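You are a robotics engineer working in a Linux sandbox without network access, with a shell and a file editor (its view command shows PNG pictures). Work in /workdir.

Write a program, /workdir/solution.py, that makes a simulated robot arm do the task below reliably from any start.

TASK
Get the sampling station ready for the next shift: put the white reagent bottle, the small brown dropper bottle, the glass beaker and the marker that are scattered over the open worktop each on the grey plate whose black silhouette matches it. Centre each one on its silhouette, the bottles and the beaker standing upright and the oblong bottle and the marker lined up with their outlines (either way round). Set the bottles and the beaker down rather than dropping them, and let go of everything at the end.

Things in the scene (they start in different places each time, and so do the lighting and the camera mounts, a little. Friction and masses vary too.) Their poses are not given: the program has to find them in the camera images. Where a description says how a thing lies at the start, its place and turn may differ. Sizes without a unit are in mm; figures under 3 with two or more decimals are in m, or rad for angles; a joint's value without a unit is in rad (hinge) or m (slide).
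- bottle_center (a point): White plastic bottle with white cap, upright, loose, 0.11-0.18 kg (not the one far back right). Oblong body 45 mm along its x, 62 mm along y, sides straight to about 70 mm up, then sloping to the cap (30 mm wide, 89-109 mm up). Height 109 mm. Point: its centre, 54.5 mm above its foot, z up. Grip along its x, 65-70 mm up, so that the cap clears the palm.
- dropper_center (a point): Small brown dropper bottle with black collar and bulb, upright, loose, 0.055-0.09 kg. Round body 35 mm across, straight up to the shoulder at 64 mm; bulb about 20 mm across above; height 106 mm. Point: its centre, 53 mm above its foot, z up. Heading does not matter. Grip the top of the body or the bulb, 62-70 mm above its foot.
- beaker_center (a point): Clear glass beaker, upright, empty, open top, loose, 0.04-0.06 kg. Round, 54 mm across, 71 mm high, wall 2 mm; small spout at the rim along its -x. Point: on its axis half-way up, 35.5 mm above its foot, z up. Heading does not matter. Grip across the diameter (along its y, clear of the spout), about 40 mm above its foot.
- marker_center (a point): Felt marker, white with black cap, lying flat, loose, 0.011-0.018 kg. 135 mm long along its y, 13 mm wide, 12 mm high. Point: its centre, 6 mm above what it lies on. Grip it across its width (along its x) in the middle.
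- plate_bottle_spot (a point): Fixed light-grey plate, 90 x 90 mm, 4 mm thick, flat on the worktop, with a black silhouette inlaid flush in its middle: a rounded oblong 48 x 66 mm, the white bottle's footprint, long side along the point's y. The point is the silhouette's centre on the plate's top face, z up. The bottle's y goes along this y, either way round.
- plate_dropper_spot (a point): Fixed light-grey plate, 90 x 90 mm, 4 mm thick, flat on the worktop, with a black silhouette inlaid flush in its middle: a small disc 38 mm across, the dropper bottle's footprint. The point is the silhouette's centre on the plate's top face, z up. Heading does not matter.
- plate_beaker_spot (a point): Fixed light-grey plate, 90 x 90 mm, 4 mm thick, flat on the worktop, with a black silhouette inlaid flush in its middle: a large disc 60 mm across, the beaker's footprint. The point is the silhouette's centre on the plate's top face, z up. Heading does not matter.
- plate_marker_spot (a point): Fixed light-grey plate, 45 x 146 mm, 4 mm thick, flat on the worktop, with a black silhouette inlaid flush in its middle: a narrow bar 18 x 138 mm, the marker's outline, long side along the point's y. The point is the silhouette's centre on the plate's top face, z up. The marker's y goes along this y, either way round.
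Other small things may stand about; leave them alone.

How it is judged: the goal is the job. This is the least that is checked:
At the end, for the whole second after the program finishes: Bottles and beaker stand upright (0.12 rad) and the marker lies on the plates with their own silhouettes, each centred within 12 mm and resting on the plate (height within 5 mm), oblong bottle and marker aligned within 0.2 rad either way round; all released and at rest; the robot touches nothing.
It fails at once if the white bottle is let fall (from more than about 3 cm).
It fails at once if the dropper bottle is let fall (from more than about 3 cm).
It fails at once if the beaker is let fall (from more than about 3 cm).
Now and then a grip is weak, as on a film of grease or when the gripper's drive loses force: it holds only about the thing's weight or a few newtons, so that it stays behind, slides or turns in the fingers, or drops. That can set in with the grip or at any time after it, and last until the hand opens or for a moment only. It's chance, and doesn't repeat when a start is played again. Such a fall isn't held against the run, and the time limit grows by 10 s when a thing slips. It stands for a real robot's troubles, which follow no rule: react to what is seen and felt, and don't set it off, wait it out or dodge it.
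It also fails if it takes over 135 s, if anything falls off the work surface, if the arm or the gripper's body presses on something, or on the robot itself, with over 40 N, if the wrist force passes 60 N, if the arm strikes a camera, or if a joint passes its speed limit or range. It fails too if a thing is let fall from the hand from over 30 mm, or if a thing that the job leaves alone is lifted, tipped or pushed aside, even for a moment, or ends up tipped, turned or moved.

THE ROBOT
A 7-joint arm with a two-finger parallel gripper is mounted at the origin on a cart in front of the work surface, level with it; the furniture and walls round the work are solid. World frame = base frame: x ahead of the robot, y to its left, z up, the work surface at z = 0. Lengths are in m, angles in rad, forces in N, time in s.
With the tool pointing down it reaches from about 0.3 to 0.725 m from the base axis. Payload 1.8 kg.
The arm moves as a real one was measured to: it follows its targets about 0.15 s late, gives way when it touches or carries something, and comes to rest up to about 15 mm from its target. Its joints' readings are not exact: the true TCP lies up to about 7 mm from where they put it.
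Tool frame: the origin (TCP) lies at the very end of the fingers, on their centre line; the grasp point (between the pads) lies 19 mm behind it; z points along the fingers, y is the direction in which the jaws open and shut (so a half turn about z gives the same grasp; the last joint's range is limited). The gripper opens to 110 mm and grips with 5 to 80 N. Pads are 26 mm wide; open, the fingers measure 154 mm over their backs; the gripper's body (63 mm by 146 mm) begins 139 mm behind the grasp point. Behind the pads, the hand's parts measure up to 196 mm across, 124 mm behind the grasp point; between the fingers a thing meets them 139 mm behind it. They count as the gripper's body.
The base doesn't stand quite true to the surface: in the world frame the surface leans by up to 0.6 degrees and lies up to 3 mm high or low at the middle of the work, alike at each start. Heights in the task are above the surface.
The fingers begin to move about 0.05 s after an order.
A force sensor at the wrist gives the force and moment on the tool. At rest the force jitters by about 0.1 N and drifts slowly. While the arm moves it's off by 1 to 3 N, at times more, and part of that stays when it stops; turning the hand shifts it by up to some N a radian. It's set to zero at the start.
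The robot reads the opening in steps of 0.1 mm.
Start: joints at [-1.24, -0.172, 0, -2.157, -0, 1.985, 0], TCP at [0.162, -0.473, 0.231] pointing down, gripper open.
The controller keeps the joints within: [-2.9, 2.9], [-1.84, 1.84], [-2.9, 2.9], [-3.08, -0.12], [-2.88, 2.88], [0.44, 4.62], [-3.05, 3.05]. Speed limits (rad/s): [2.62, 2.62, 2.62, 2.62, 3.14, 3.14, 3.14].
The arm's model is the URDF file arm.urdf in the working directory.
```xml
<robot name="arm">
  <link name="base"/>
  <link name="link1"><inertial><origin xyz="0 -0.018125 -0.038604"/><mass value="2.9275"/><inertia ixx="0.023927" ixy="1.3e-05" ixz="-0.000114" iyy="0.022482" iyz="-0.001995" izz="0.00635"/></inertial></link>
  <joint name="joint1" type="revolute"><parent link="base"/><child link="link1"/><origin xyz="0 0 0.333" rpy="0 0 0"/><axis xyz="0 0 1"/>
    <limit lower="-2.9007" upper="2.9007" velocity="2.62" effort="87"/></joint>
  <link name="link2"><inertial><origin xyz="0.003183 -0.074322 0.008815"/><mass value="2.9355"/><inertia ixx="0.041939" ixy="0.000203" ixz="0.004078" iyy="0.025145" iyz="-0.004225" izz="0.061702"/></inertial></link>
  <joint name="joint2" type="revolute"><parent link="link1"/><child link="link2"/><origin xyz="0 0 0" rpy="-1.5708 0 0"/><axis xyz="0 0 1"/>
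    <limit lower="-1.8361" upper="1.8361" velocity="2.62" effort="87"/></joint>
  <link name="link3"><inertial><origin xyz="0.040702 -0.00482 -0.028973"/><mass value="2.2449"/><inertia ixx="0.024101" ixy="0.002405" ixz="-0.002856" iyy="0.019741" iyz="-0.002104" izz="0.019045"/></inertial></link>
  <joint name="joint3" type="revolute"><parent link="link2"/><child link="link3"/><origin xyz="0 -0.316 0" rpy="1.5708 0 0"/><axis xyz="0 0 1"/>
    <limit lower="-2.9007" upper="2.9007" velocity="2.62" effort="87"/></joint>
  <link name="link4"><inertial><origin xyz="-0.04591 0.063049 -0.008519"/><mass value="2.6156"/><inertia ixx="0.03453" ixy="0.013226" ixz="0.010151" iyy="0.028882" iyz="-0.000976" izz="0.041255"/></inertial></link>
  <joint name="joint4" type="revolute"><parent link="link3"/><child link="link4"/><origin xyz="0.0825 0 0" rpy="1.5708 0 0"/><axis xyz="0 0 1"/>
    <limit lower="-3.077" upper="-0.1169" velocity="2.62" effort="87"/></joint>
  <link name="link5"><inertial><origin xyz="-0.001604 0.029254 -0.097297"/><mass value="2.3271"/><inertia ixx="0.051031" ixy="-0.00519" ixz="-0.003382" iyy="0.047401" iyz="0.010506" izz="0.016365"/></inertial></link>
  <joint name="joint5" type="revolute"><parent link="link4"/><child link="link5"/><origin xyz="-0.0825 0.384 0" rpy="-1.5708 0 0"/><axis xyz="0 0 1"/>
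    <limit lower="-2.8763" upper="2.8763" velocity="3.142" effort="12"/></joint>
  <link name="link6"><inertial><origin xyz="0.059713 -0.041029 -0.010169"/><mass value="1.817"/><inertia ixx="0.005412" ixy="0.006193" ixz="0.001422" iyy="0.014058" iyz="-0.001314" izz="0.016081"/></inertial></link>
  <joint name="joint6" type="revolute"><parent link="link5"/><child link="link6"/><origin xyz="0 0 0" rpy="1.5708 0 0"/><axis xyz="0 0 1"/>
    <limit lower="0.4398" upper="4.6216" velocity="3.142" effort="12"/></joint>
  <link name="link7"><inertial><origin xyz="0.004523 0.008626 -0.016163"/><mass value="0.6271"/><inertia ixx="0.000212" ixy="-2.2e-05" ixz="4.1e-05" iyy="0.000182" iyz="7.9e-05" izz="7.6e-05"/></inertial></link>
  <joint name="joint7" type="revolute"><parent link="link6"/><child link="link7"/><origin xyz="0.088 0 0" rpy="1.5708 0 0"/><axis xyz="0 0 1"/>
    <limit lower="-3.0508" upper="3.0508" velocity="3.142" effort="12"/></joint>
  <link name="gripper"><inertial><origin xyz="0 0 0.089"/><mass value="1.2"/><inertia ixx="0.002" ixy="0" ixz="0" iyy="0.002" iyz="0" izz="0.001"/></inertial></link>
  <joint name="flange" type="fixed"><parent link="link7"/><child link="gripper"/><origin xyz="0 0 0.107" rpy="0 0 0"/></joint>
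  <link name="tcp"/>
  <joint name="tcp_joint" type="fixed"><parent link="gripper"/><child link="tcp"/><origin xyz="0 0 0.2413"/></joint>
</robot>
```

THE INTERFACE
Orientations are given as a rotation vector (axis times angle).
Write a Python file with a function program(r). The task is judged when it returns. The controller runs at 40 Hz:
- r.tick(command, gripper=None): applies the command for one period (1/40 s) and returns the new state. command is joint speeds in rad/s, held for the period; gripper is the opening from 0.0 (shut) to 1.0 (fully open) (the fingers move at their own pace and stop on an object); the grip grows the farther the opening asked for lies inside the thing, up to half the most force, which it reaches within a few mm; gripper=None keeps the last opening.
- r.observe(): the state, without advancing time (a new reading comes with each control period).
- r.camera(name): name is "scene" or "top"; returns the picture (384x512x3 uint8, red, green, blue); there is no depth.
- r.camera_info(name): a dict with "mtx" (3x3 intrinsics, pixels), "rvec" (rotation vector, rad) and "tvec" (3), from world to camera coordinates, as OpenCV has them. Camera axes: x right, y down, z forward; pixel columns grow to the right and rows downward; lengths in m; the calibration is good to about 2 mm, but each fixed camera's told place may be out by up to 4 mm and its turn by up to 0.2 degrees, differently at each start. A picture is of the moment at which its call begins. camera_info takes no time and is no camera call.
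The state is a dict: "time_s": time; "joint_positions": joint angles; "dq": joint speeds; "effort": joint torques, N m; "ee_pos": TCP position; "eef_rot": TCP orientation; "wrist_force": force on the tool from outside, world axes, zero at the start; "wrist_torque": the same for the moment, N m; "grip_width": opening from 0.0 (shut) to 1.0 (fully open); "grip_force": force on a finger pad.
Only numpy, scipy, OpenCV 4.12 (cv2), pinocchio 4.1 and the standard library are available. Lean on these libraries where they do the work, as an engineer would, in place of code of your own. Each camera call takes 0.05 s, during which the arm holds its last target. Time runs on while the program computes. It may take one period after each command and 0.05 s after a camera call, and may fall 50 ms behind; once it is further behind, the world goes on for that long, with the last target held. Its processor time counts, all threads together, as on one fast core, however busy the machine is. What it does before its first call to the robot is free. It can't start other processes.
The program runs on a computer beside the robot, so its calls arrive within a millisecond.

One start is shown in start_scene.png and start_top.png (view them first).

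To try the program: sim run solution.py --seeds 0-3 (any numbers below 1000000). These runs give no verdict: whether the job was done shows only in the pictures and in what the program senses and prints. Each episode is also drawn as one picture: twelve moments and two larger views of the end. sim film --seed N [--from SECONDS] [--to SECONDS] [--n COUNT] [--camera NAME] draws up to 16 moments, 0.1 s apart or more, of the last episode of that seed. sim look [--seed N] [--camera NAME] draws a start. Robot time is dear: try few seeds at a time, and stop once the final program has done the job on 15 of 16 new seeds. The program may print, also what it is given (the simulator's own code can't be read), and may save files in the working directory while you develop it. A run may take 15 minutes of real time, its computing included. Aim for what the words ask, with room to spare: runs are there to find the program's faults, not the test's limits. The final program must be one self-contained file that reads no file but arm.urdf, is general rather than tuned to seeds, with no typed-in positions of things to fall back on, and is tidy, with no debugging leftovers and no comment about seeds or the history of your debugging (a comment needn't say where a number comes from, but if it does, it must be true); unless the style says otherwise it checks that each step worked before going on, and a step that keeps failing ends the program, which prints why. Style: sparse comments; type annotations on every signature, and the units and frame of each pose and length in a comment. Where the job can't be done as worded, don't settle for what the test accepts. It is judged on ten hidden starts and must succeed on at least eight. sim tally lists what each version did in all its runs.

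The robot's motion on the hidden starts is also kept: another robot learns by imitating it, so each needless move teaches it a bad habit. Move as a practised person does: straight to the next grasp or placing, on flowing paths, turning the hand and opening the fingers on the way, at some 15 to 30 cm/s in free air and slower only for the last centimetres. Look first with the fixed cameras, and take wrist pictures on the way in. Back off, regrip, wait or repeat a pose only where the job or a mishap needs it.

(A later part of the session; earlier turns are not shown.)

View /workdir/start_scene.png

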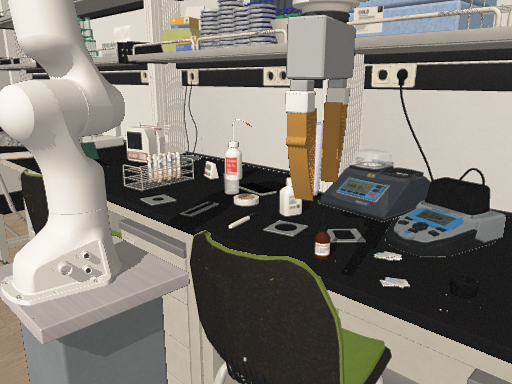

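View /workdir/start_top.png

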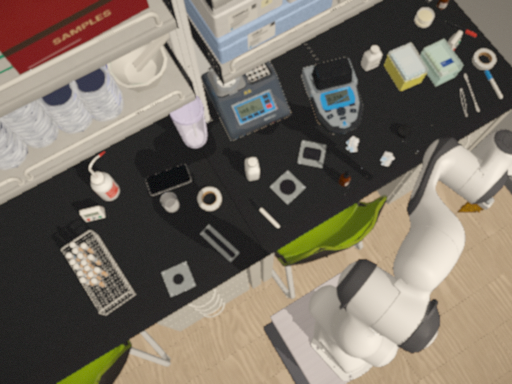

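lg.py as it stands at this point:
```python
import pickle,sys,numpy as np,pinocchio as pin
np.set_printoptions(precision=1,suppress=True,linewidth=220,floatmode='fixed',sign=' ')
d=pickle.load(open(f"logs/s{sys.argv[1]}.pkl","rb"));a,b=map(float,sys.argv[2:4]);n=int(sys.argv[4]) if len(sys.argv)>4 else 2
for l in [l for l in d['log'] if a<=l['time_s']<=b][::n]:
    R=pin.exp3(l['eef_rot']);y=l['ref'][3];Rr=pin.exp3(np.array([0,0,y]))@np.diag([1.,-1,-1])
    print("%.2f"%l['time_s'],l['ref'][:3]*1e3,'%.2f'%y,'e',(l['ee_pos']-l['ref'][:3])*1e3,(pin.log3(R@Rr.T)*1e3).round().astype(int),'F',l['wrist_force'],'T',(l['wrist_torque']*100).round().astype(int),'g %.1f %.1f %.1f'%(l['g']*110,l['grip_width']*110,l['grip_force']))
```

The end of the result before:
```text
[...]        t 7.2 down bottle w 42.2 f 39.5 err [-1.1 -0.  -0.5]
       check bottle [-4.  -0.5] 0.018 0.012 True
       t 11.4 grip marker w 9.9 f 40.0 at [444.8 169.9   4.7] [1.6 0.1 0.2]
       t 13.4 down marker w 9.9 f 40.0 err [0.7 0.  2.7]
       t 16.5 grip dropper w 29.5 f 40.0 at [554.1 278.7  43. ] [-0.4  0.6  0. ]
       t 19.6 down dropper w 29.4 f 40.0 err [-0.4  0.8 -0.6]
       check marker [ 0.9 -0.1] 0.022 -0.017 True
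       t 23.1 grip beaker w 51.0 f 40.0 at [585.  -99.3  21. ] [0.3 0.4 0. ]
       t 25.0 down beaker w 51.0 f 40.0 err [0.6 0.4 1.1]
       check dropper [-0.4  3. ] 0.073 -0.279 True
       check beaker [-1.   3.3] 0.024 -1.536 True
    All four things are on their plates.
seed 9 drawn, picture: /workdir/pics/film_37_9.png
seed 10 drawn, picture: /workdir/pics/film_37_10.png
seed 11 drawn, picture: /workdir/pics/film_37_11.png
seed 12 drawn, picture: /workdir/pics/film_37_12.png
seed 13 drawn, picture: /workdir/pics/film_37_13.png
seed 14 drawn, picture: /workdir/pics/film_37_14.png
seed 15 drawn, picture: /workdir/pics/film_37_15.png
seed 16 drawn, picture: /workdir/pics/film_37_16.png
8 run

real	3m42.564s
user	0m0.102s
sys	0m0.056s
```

```bash
cd /workdir; python lg.py 14 22.8 25.6 1 | cut -c1-150; sim film --seed 14 --from 23 --to 27 --n 16 --camera scene
```

View /workdir/pics/film_37_14.png

```text
22.81 [ 630.8  158.1   47.0] 0.94 e [ 0.5 -0.5  0.0] [ 0  0  1] F [ 0.7  0.5  0.5] T [-5  1 -2] g 0.0 41.7 39.7
22.83 [ 630.8  158.1   47.0] 0.94 e [ 0.5 -0.6  0.0] [ 0  0  1] F [ 0.7  0.2  0.6] T [-7  0 -2] g 0.0 41.7 39.7
22.86 [ 630.8  158.1   47.1] 0.94 e [ 0.5 -0.5 -0.1] [ 0  0  1] F [ 0.7  0.4  0.5] T [-7  0 -1] g 0.0 41.7 39.7
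22.88 [ 630.8  158.1   47.2] 0.94 e [ 0.5 -0.5 -0.2] [ 0  0  1] F [ 0.6  0.2  0.6] T [-7  0 -1] g 0.0 41.7 39.7
22.91 [ 630.8  158.1   47.4] 0.94 e [ 0.5 -0.6 -0.4] [ 0  0  1] F [ 0.8  0.1  0.6] T [-7  0 -1] g 0.0 41.7 39.7
22.93 [ 630.8  158.1   47.8] 0.94 e [ 0.5 -0.5 -0.8] [ 0  0  1] F [ 0.6  0.2  0.6] T [-7  0 -2] g 0.0 41.7 39.7
22.96 [ 630.8  158.1   48.5] 0.94 e [ 0.5 -0.5 -1.5] [ 0  0  1] F [ 0.7  0.4  0.5] T [-6  0 -2] g 0.0 41.7 39.7
22.98 [ 630.8  158.1   49.4] 0.94 e [ 0.5 -0.5 -2.4] [ 0  0  1] F [ 0.6  0.4  0.5] T [-7  0 -2] g 0.0 41.7 39.7
23.01 [ 630.8  158.1   50.6] 0.94 e [ 0.5 -0.5 -3.6] [ 0  0  1] F [ 0.9  0.4 -0.5] T [-1 -4 -1] g 0.0 41.7 39.7
23.03 [ 630.9  158.0   52.3] 0.94 e [ 0.5 -0.4 -5.1] [ 0 -1  1] F [ 0.5  0.2 -1.5] T [-3 12 -1] g 0.0 41.7 39.7
23.06 [ 630.9  158.0   54.3] 0.94 e [ 0.6 -0.4 -6.8] [ 0 -1  1] F [ 0.4  0.5 -2.2] T [-1  7 -1] g 0.0 41.7 39.7
23.08 [ 630.9  158.0   56.6] 0.94 e [ 0.8 -0.3 -8.6] [ 0 -2  1] F [-0.0  0.8 -2.7] T [-2 15 -1] g 0.0 41.7 39.7
23.11 [ 630.9  158.0   59.4] 0.94 e [  1.2  -0.1 -10.4] [ 0 -3  1] F [ 0.8  1.5 -2.5] T [ 1  5 -1] g 0.0 41.7 39.7
23.13 [ 630.9  158.0   62.5] 0.94 e [  1.5   0.0 -12.1] [ 1 -5  1] F [ 0.2  1.5 -3.2] T [ 2  1 -1] g 0.0 41.7 39.7
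23.16 [ 631.0  157.9   65.8] 0.94 e [  1.6   0.1 -13.5] [ 1 -5  1] F [ 0.6  0.7 -3.4] T [ 1  4 -1] g 0.0 41.7 39.7
23.18 [ 631.0  157.9   69.4] 0.94 e [  1.7   0.2 -14.7] [ 1 -6  1] F [ 0.2  1.0 -4.0] T [ 0  8  0] g 0.0 41.7 39.7
23.21 [ 631.0  157.9   73.2] 0.94 e [  1.6   0.2 -15.5] [ 1 -6  1] F [-0.6  1.3 -3.8] T [-1  8 -1] g 0.0 41.7 39.7
23.23 [ 631.0  157.8   77.0] 0.94 e [  1.6   0.3 -15.8] [ 1 -6  1] F [-0.5  0.5 -4.0] T [-1  8  0] g 0.0 41.7 39.7
23.26 [ 631.0  157.8   81.0] 0.94 e [  1.7   0.3 -15.8] [ 1 -6  1] F [-0.7 -0.1 -3.1] T [-1  8 -1] g 0.0 41.7 39.7
23.28 [ 630.9  157.8   84.9] 0.94 e [  1.9   0.3 -15.4] [ 1 -6  0] F [ 0.4  0.5 -2.2] T [ 0  7  0] g 0.0 41.7 39.7
23.31 [ 630.6  157.8   88.7] 0.94 e [  2.3   0.3 -14.7] [ 1 -6 -1] F [ 0.1 -0.3 -2.5] T [ 0  5  0] g 0.0 41.7 39.7
23.33 [ 630.0  157.9   92.3] 0.94 e [  2.9   0.2 -13.6] [ 1 -6 -4] F [-0.1  0.0 -1.3] T [ 1  3 -1] g 0.0 41.7 39.7
23.36 [ 629.0  158.1   95.7] 0.95 e [  3.8   0.1 -12.3] [ 1 -5 -9] F [ 1.5 -0.1 -0.5] T [-1  0 -2] g 0.0 41.7 39.7
23.38 [ 627.5  158.4   98.8] 0.95 e [  5.1  -0.2 -10.9] [  1  -5 -16] F [ 0.9 -0.9 -0.5] T [-2 -3 -1] g 0.0 41.7 39.7
23.41 [ 625.5  158.7  101.7] 0.96 e [ 6.6 -0.5 -9.3] [  1  -5 -25] F [ 1.0 -1.1 -0.2] T [-4 -8 -2] g 0.0 41.7 39.7
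23.43 [ 622.9  159.3  104.1] 0.97 e [ 8.4 -0.9 -7.7] [  1  -5 -37] F [-0.2 -0.2 -0.7] T [ -5 -13  -2] g 0.0 41.7 39.7
23.46 [ 619.7  160.0  106.2] 0.99 e [10.4 -1.3 -6.0] [  1  -4 -49] F [-0.3  0.2 -0.7] T [-7 -7 -1] g 0.0 41.7 39.7
23.48 [ 615.8  160.8  108.0] 1.01 e [12.8 -1.7 -4.2] [  2  -3 -60] F [ 0.8 -0.1  0.0] T [-10 -10  -2] g 0.0 41.7 39.7
23.51 [ 611.3  161.9  109.3] 1.03 e [15.4 -2.2 -2.4] [  2  -3 -71] F [ 1.3 -0.3  0.2] T [-10 -15  -1] g 0.0 41.7 39.7
23.53 [ 606.3  163.2  110.3] 1.06 e [18.1 -2.6 -0.7] [  2  -2 -81] F [ 3.5 -0.4  0.8] T [ -9 -21  -1] g 0.0 41.7 39.7
23.56 [ 600.8  164.7  111.0] 1.08 e [20.7 -3.2  0.9] [  3  -2 -91] F [ 5.7  0.1 -0.4] T [ -8 -36  -1] g 0.0 41.7 39.7
23.58 [ 594.8  166.3  111.5] 1.11 e [22.6 -3.8  2.2] [  2  -2 -99] F [ 5.2 -0.8  0.1] T [-11 -34  -1] g 0.0 41.7 39.7
23.61 [ 588.6  168.2  111.8] 1.14 e [23.4 -4.5  3.1] [   2    1 -105] F [ 5.1 -0.6 -0.3] T [ -9 -50  -2] g 0.0 41.7 39.7
23.63 [ 582.3  170.3  112.0] 1.18 e [23.2 -5.3  3.4] [   0    5 -110] F [ 3.6 -0.6 -1.0] T [-13 -25  -1] g 0.0 41.7 39.7
23.66 [ 575.8  172.5  112.2] 1.21 e [22.4 -6.0  3.2] [  -1    9 -112] F [ 2.4  0.3  0.1] T [-15  -7  -1] g 0.0 41.7 39.7
23.68 [ 569.4  175.0  112.5] 1.24 e [21.5 -6.5  2.5] [  -2   11 -113] F [ 3.1 -1.0 -0.9] T [-15   1  -1] g 0.0 41.7 39.7
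23.71 [ 563.0  177.5  112.9] 1.28 e [20.5 -6.8  1.3] [  -3   13 -112] F [ 1.6 -0.5 -1.4] T [-12   2   0] g 0.0 41.7 39.7
23.73 [ 556.8  180.2  113.6] 1.31 e [19.4 -7.0 -0.2] [  -3   13 -110] F [ 1.2 -1.8 -2.0] T [-10   3   0] g 0.0 41.7 39.7
23.76 [ 550.8  183.0  114.6] 1.34 e [18.2 -7.2 -2.0] [  -3   13 -107] F [ 1.3  0.9 -2.0] T [-8  7 -1] g 0.0 41.7 39.7
23.78 [ 544.9  185.9  115.9] 1.38 e [17.0 -7.2 -3.9] [  -3   13 -104] F [ 0.7 -0.2 -1.5] T [-6 11 -1] g 0.0 41.7 39.7
23.81 [ 539.2  188.9  117.6] 1.41 e [15.8 -7.3 -5.9] [  -3   12 -100] F [-0.2  0.8 -1.9] T [-5 13  0] g 0.0 41.7 39.7
23.83 [ 533.6  192.0  119.6] 1.44 e [14.7 -7.4 -7.7] [ -3  12 -97] F [-0.7  0.6 -3.5] T [-5 16  0] g 0.0 41.7 39.7
23.86 [ 528.3  195.2  122.0] 1.47 e [13.6 -7.6 -9.4] [ -3  11 -94] F [ 0.8  0.6 -1.5] T [-4 17  0] g 0.0 41.7 39.7
23.88 [ 523.1  198.4  124.6] 1.51 e [ 12.8  -7.8 -10.8] [ -3  11 -91] F [ 0.3  0.1 -1.5] T [-3 17  1] g 0.0 41.7 39.7
23.91 [ 518.0  201.8  127.5] 1.54 e [ 12.1  -8.1 -11.8] [ -3  10 -89] F [ 0.6  1.7 -1.8] T [-3 15  0] g 0.0 41.7 39.7
23.93 [ 513.1  205.3  130.4] 1.57 e [ 11.7  -8.4 -12.3] [ -3   9 -87] F [-0.5  0.5 -3.1] T [-8 23  0] g 0.0 41.7 39.7
23.96 [ 508.2  209.0  133.3] 1.60 e [ 11.9  -8.7 -12.3] [ -2   6 -86] F [-1.8 -0.6 -2.8] T [-11  30  -1] g 0.0 41.7 39.7
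23.98 [ 503.5  212.8  136.1] 1.63 e [ 12.6  -8.9 -11.9] [ -1   3 -86] F [-0.6 -0.3 -2.6] T [-10  20   0] g 0.0 41.7 39.7
24.01 [ 498.8  216.7  138.7] 1.66 e [ 13.5  -9.2 -10.9] [  1  -1 -86] F [-0.6  0.7 -2.6] T [-8  5  0] g 0.0 41.7 39.7
24.03 [ 494.1  220.9  141.0] 1.69 e [14.3 -9.5 -9.6] [  2  -4 -87] F [ 0.5 -0.5 -2.4] T [-6 -4  0] g 0.0 41.7 39.7
24.06 [ 489.5  225.2  142.9] 1.72 e [ 14.7 -10.1  -8.1] [  3  -6 -89] F [ 1.3  0.3 -1.9] T [-7 -7 -1] g 0.0 41.7 39.7
24.08 [ 484.9  229.8  144.5] 1.76 e [ 14.8 -10.9  -6.4] [  4  -7 -90] F [ 2.2 -0.3 -0.2] T [-9 -3 -2] g 0.0 41.7 39.7
24.11 [ 480.3  234.5  145.7] 1.79 e [ 14.4 -11.9  -4.7] [  3  -6 -92] F [ 0.4 -0.4 -0.9] T [-13   1   0] g 0.0 41.7 39.7
24.13 [ 475.8  239.5  146.6] 1.82 e [ 13.9 -12.9  -3.0] [  3  -5 -94] F [ 0.9  0.2 -1.9] T [-15   4   0] g 0.0 41.7 39.7
24.16 [ 471.4  244.6  147.2] 1.86 e [ 13.2 -13.8  -1.5] [  2  -4 -95] F [-0.5 -1.0 -2.2] T [-16   6   0] g 0.0 41.7 39.7
24.18 [ 467.0  249.8  147.6] 1.89 e [ 12.5 -14.6  -0.3] [  2  -3 -96] F [ 0.0  0.6 -0.0] T [-16   8  -1] g 0.0 41.7 39.7
24.21 [ 462.8  255.0  147.7] 1.92 e [ 11.8 -15.2   0.6] [  1  -2 -96] F [-0.5  1.3 -0.4] T [-15   7   0] g 0.0 41.7 39.7
24.23 [ 458.8  260.3  147.6] 1.95 e [ 10.9 -15.5   1.3] [  1  -2 -94] F [ 0.2  0.4  0.7] T [-15   9   0] g 0.0 41.7 39.7
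24.26 [ 455.0  265.4  147.3] 1.98 e [  9.9 -15.5   1.8] [  1  -1 -91] F [ 0.7  0.6 -0.3] T [-10   8   1] g 0.0 41.7 39.7
24.28 [ 451.6  270.3  146.8] 2.01 e [  8.7 -15.1   2.2] [  0   0 -87] F [-0.4  0.5 -0.1] T [-7 12  1] g 0.0 41.7 39.7
24.31 [ 448.4  274.9  146.0] 2.04 e [  7.2 -14.5   2.6] [ -1   1 -80] F [-1.0  0.5  0.1] T [-1 10  0] g 0.0 41.7 39.7
24.33 [ 445.6  279.0  144.8] 2.06 e [  5.5 -13.5   3.0] [ -2   2 -72] F [-1.2  0.2 -0.2] T [  5  14   1] g 0.0 41.7 39.7
24.36 [ 443.2  282.7  143.3] 2.08 e [  3.7 -12.3   3.7] [ -3   4 -63] F [-1.1  0.6  0.0] T [ 9 17 -1] g 0.0 41.7 39.7
24.38 [ 441.2  285.9  141.5] 2.10 e [  1.7 -10.9   4.5] [ -4   6 -53] F [-1.5  3.1 -0.6] T [ 20  12   1] g 0.0 41.7 39.7
24.41 [ 439.6  288.5  139.2] 2.12 e [-0.4 -9.5  5.7] [ -5   8 -42] F [-0.9  2.3  1.0] T [ 16  27   0] g 0.0 41.7 39.7
24.43 [ 438.3  290.5  136.6] 2.13 e [-2.2 -8.0  7.0] [ -6   9 -31] F [-1.4  1.8  0.8] T [ 17  33   1] g 0.0 41.7 39.7
24.46 [ 437.4  292.1  133.7] 2.14 e [-3.6 -6.4  8.5] [ -6   9 -21] F [-1.8  3.4  0.3] T [ 19  30   0] g 0.0 41.7 39.7
24.53 [ 436.6  293.3  130.4] 2.14 e [-6.2 -1.2  4.8] [-5  7  8] F [-1.5  2.5  0.3] T [ 20  21   0] g 0.0 41.7 39.7
24.56 [ 436.1  294.1  126.9] 2.15 e [-5.8 -0.9  5.2] [-4  6 10] F [-0.5  3.3 -0.2] T [ 21  16   1] g 0.0 41.7 39.7
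24.58 [ 435.8  294.7  123.2] 2.15 e [-5.4 -1.0  5.7] [-4  7 11] F [-0.9  2.0 -1.7] T [ 17  14   0] g 0.0 41.7 39.7
24.61 [ 435.6  294.9  119.4] 2.15 e [-4.9 -1.3  6.2] [-5  7 13] F [ 0.0  0.9 -0.8] T [  4  10   0] g 0.0 41.7 39.7
24.63 [ 435.5  295.1  115.4] 2.15 e [-4.3 -1.7  6.9] [-5  7 13] F [-0.3  0.5 -1.1] T [ 2  8 -1] g 0.0 41.7 39.7
24.66 [ 435.4  295.2  111.5] 2.15 e [-3.5 -2.1  7.6] [-5  8 12] F [ 0.6  0.2 -0.9] T [-3  3  0] g 0.0 41.7 39.7
24.68 [ 435.4  295.2  107.5] 2.15 e [-1.9 -1.9  9.6] [-3  5 11] F [-4.3 -3.8 33.2] T [-197  195    6] g 0.0 41.6 40.1
24.71 [ 435.4  295.2  107.7] 2.15 e [ 0.1 -1.4  9.5] [-1  2  9] F [-0.7  0.6 13.3] T [-7 75 -3] g 0.0 41.6 40.0
24.73 [ 435.4  295.2  108.4] 2.15 e [ 1.5 -1.2  8.8] [ 1 -1  8] F [-2.1 -0.3 16.4] T [-36  97  -1] g 0.0 41.6 40.0
24.76 [ 435.4  295.2  109.6] 2.15 e [ 2.3 -0.9  7.5] [ 2 -3  8] F [-2.0 -0.6 19.6] T [-62 113  -1] g 0.0 41.6 40.0
24.78 [ 435.4  295.2  111.0] 2.15 e [ 2.9 -0.5  6.6] [ 3 -5  8] F [-0.4 -0.2  8.2] T [-48  40  -2] g 0.0 41.6 40.0
24.81 [ 435.4  295.2  112.4] 2.15 e [ 2.9 -0.4  5.5] [ 3 -5  8] F [ 0.1 -0.1  2.3] T [-31  -1  -1] g 0.0 41.6 40.0
24.83 [ 435.4  295.2  113.8] 2.15 e [ 2.9 -0.2  4.3] [ 4 -6  8] F [ 0.4  0.4  0.5] T [-17  -4  -2] g 0.0 41.6 40.0
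24.86 [ 435.4  295.2  115.1] 2.15 e [ 2.8 -0.1  3.0] [ 4 -6  9] F [ 0.6  0.1  0.7] T [-16  -3  -1] g 0.0 41.6 40.0
24.88 [ 435.4  295.2  116.3] 2.15 e [ 2.7  0.1  1.8] [ 4 -6  9] F [ 0.5  0.4  1.0] T [-21  -6  -2] g 0.0 41.6 40.0
24.91 [ 435.4  295.2  116.9] 2.15 e [ 2.6  0.3  1.2] [ 4 -6  9] F [ 0.2  0.3  1.0] T [-21  -1  -1] g 0.0 41.6 40.0
24.93 [ 435.4  295.2  117.1] 2.15 e [ 2.5  0.4  1.0] [ 4 -6 10] F [ 0.4  0.5  0.9] T [-19  -6  -1] g 0.0 41.6 40.0
24.96 [ 435.4  295.2  117.1] 2.15 e [ 2.4  0.5  1.0] [ 4 -6  9] F [ 0.5  0.5  0.7] T [-19  -3  -1] g 39.8 41.6 40.0
24.98 [ 435.4  295.2  117.1] 2.15 e [ 2.3  0.6  1.0] [ 4 -6  8] F [ 0.5  0.6  0.9] T [-19  -2  -1] g 42.1 41.6 40.0
25.01 [ 435.4  295.2  117.1] 2.15 e [ 2.2  0.7  0.9] [ 4 -6  7] F [ 0.7  0.7  2.6] T [-24  -6  -1] g 44.3 41.6 40.0
25.03 [ 435.4  295.2  117.1] 2.15 e [ 2.2  0.8  0.9] [ 4 -6  6] F [ 0.7  0.6  2.6] T [-23 -11   0] g 46.6 41.6 40.0
25.06 [ 435.4  295.2  117.1] 2.15 e [ 2.1  0.8  0.9] [ 4 -6  5] F [-0.5  0.1  5.2] T [-42  36  -1] g 48.8 42.8 8.8
25.08 [ 435.4  295.2  117.1] 2.15 e [ 2.2  0.9  1.0] [ 4 -6  4] F [ 0.5  1.1  0.5] T [-5  1 -1] g 51.1 44.4 0.1
25.11 [ 435.4  295.2  117.1] 2.15 e [ 2.1  0.9  1.0] [ 4 -6  4] F [ 0.4  0.8 -0.6] T [-7  7 -1] g 53.3 46.2 0.0
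25.13 [ 435.4  295.2  117.1] 2.15 e [ 2.0  0.9  1.0] [ 4 -5  3] F [ 0.1  0.6 -0.6] T [-5  5 -1] g 55.6 48.3 0.0
25.16 [ 435.4  295.2  117.1] 2.15 e [ 1.8  0.8  0.9] [ 3 -5  3] F [ 0.4  0.7 -0.0] T [-5  5 -1] g 57.8 50.4 0.0
25.18 [ 435.4  295.2  117.1] 2.15 e [ 1.8  0.8  0.9] [ 3 -5  2] F [ 0.5  0.8 -0.2] T [-3  2  0] g 60.1 52.5 0.0
25.21 [ 435.4  295.2  117.1] 2.15 e [ 1.6  0.8  0.9] [ 3 -4  2] F [-0.2  0.7 -0.4] T [-4  3 -1] g 62.3 54.7 0.0
25.23 [ 435.4  295.2  117.1] 2.15 e [ 1.3  0.6  0.8] [ 2 -4  2] F [ 0.2  0.8 -0.1] T [-5  4 -1] g 64.6 56.9 0.0
25.26 [ 435.4  295.2  117.1] 2.15 e [ 1.0  0.5  0.7] [ 2 -3  2] F [ 0.4  1.0 -0.6] T [-5  5 -1] g 66.8 59.1 0.0
25.28 [ 435.4  295.2  117.1] 2.15 e [ 0.7  0.3  0.6] [ 1 -2  1] F [ 0.3  0.8 -0.7] T [-6  5 -1] g 69.1 61.3 0.0
25.31 [ 435.4  295.2  117.1] 2.15 e [ 0.6  0.2  0.5] [ 1 -2  1] F [ 0.6  0.8 -0.1] T [-7  5  0] g 71.3 63.6 0.0
25.33 [ 435.4  295.2  117.1] 2.15 e [ 0.4  0.1  0.5] [ 1 -1  1] F [ 0.3  0.6 -0.4] T [-6  4 -1] g 73.6 65.8 0.0
25.36 [ 435.4  295.2  117.1] 2.15 e [ 0.3 -0.0  0.5] [ 0 -1  1] F [ 0.1  0.5 -0.8] T [-5  5 -1] g 75.0 68.1 0.0
25.38 [ 435.4  295.2  117.1] 2.15 e [ 0.2 -0.1  0.4] [ 0 -1  1] F [-0.1  0.4 -0.5] T [-6  4 -1] g 75.0 70.4 0.0
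25.41 [ 435.4  295.2  117.2] 2.15 e [ 0.2 -0.1  0.3] [ 0 -1  1] F [ 0.2  0.5 -0.4] T [-5  4 -1] g 75.0 72.2 0.0
25.43 [ 435.4  295.2  117.5] 2.15 e [ 0.2 -0.1  0.0] [ 0 -1  1] F [-0.1  0.6 -0.6] T [-4  4 -1] g 75.0 73.3 0.0
25.46 [ 435.4  295.2  117.9] 2.15 e [ 0.1 -0.2 -0.4] [ 0  0  1] F [ 0.0  0.7 -0.4] T [-5  4 -2] g 75.0 74.1 0.0
25.48 [ 435.4  295.2  118.5] 2.15 e [ 0.1 -0.1 -1.0] [ 0  0  1] F [ 0.1  0.6 -0.5] T [-5  4 -1] g 75.0 74.4 0.0
25.51 [ 435.4  295.2  119.4] 2.15 e [ 0.1 -0.1 -1.9] [ 0  0  1] F [-0.1  0.8 -0.4] T [-4  4 -1] g 75.0 74.7 0.0
25.53 [ 435.4  295.1  120.7] 2.15 e [ 0.1 -0.0 -3.2] [ 0  0  1] F [ 0.0  0.7 -0.7] T [-4  3 -1] g 75.0 74.8 0.0
25.56 [ 435.6  294.8  122.3] 2.15 e [-0.1  0.3 -4.6] [ 0 -1  1] F [-0.1  0.5 -1.2] T [-4  3 -1] g 75.0 74.9 0.0
25.58 [ 435.8  294.4  124.2] 2.15 e [-0.3  0.7 -6.3] [ 0 -1  2] F [-0.2  0.6 -1.5] T [-4  2 -1] g 75.0 74.9 0.0
picture: /workdir/pics/part_0_14.png
```

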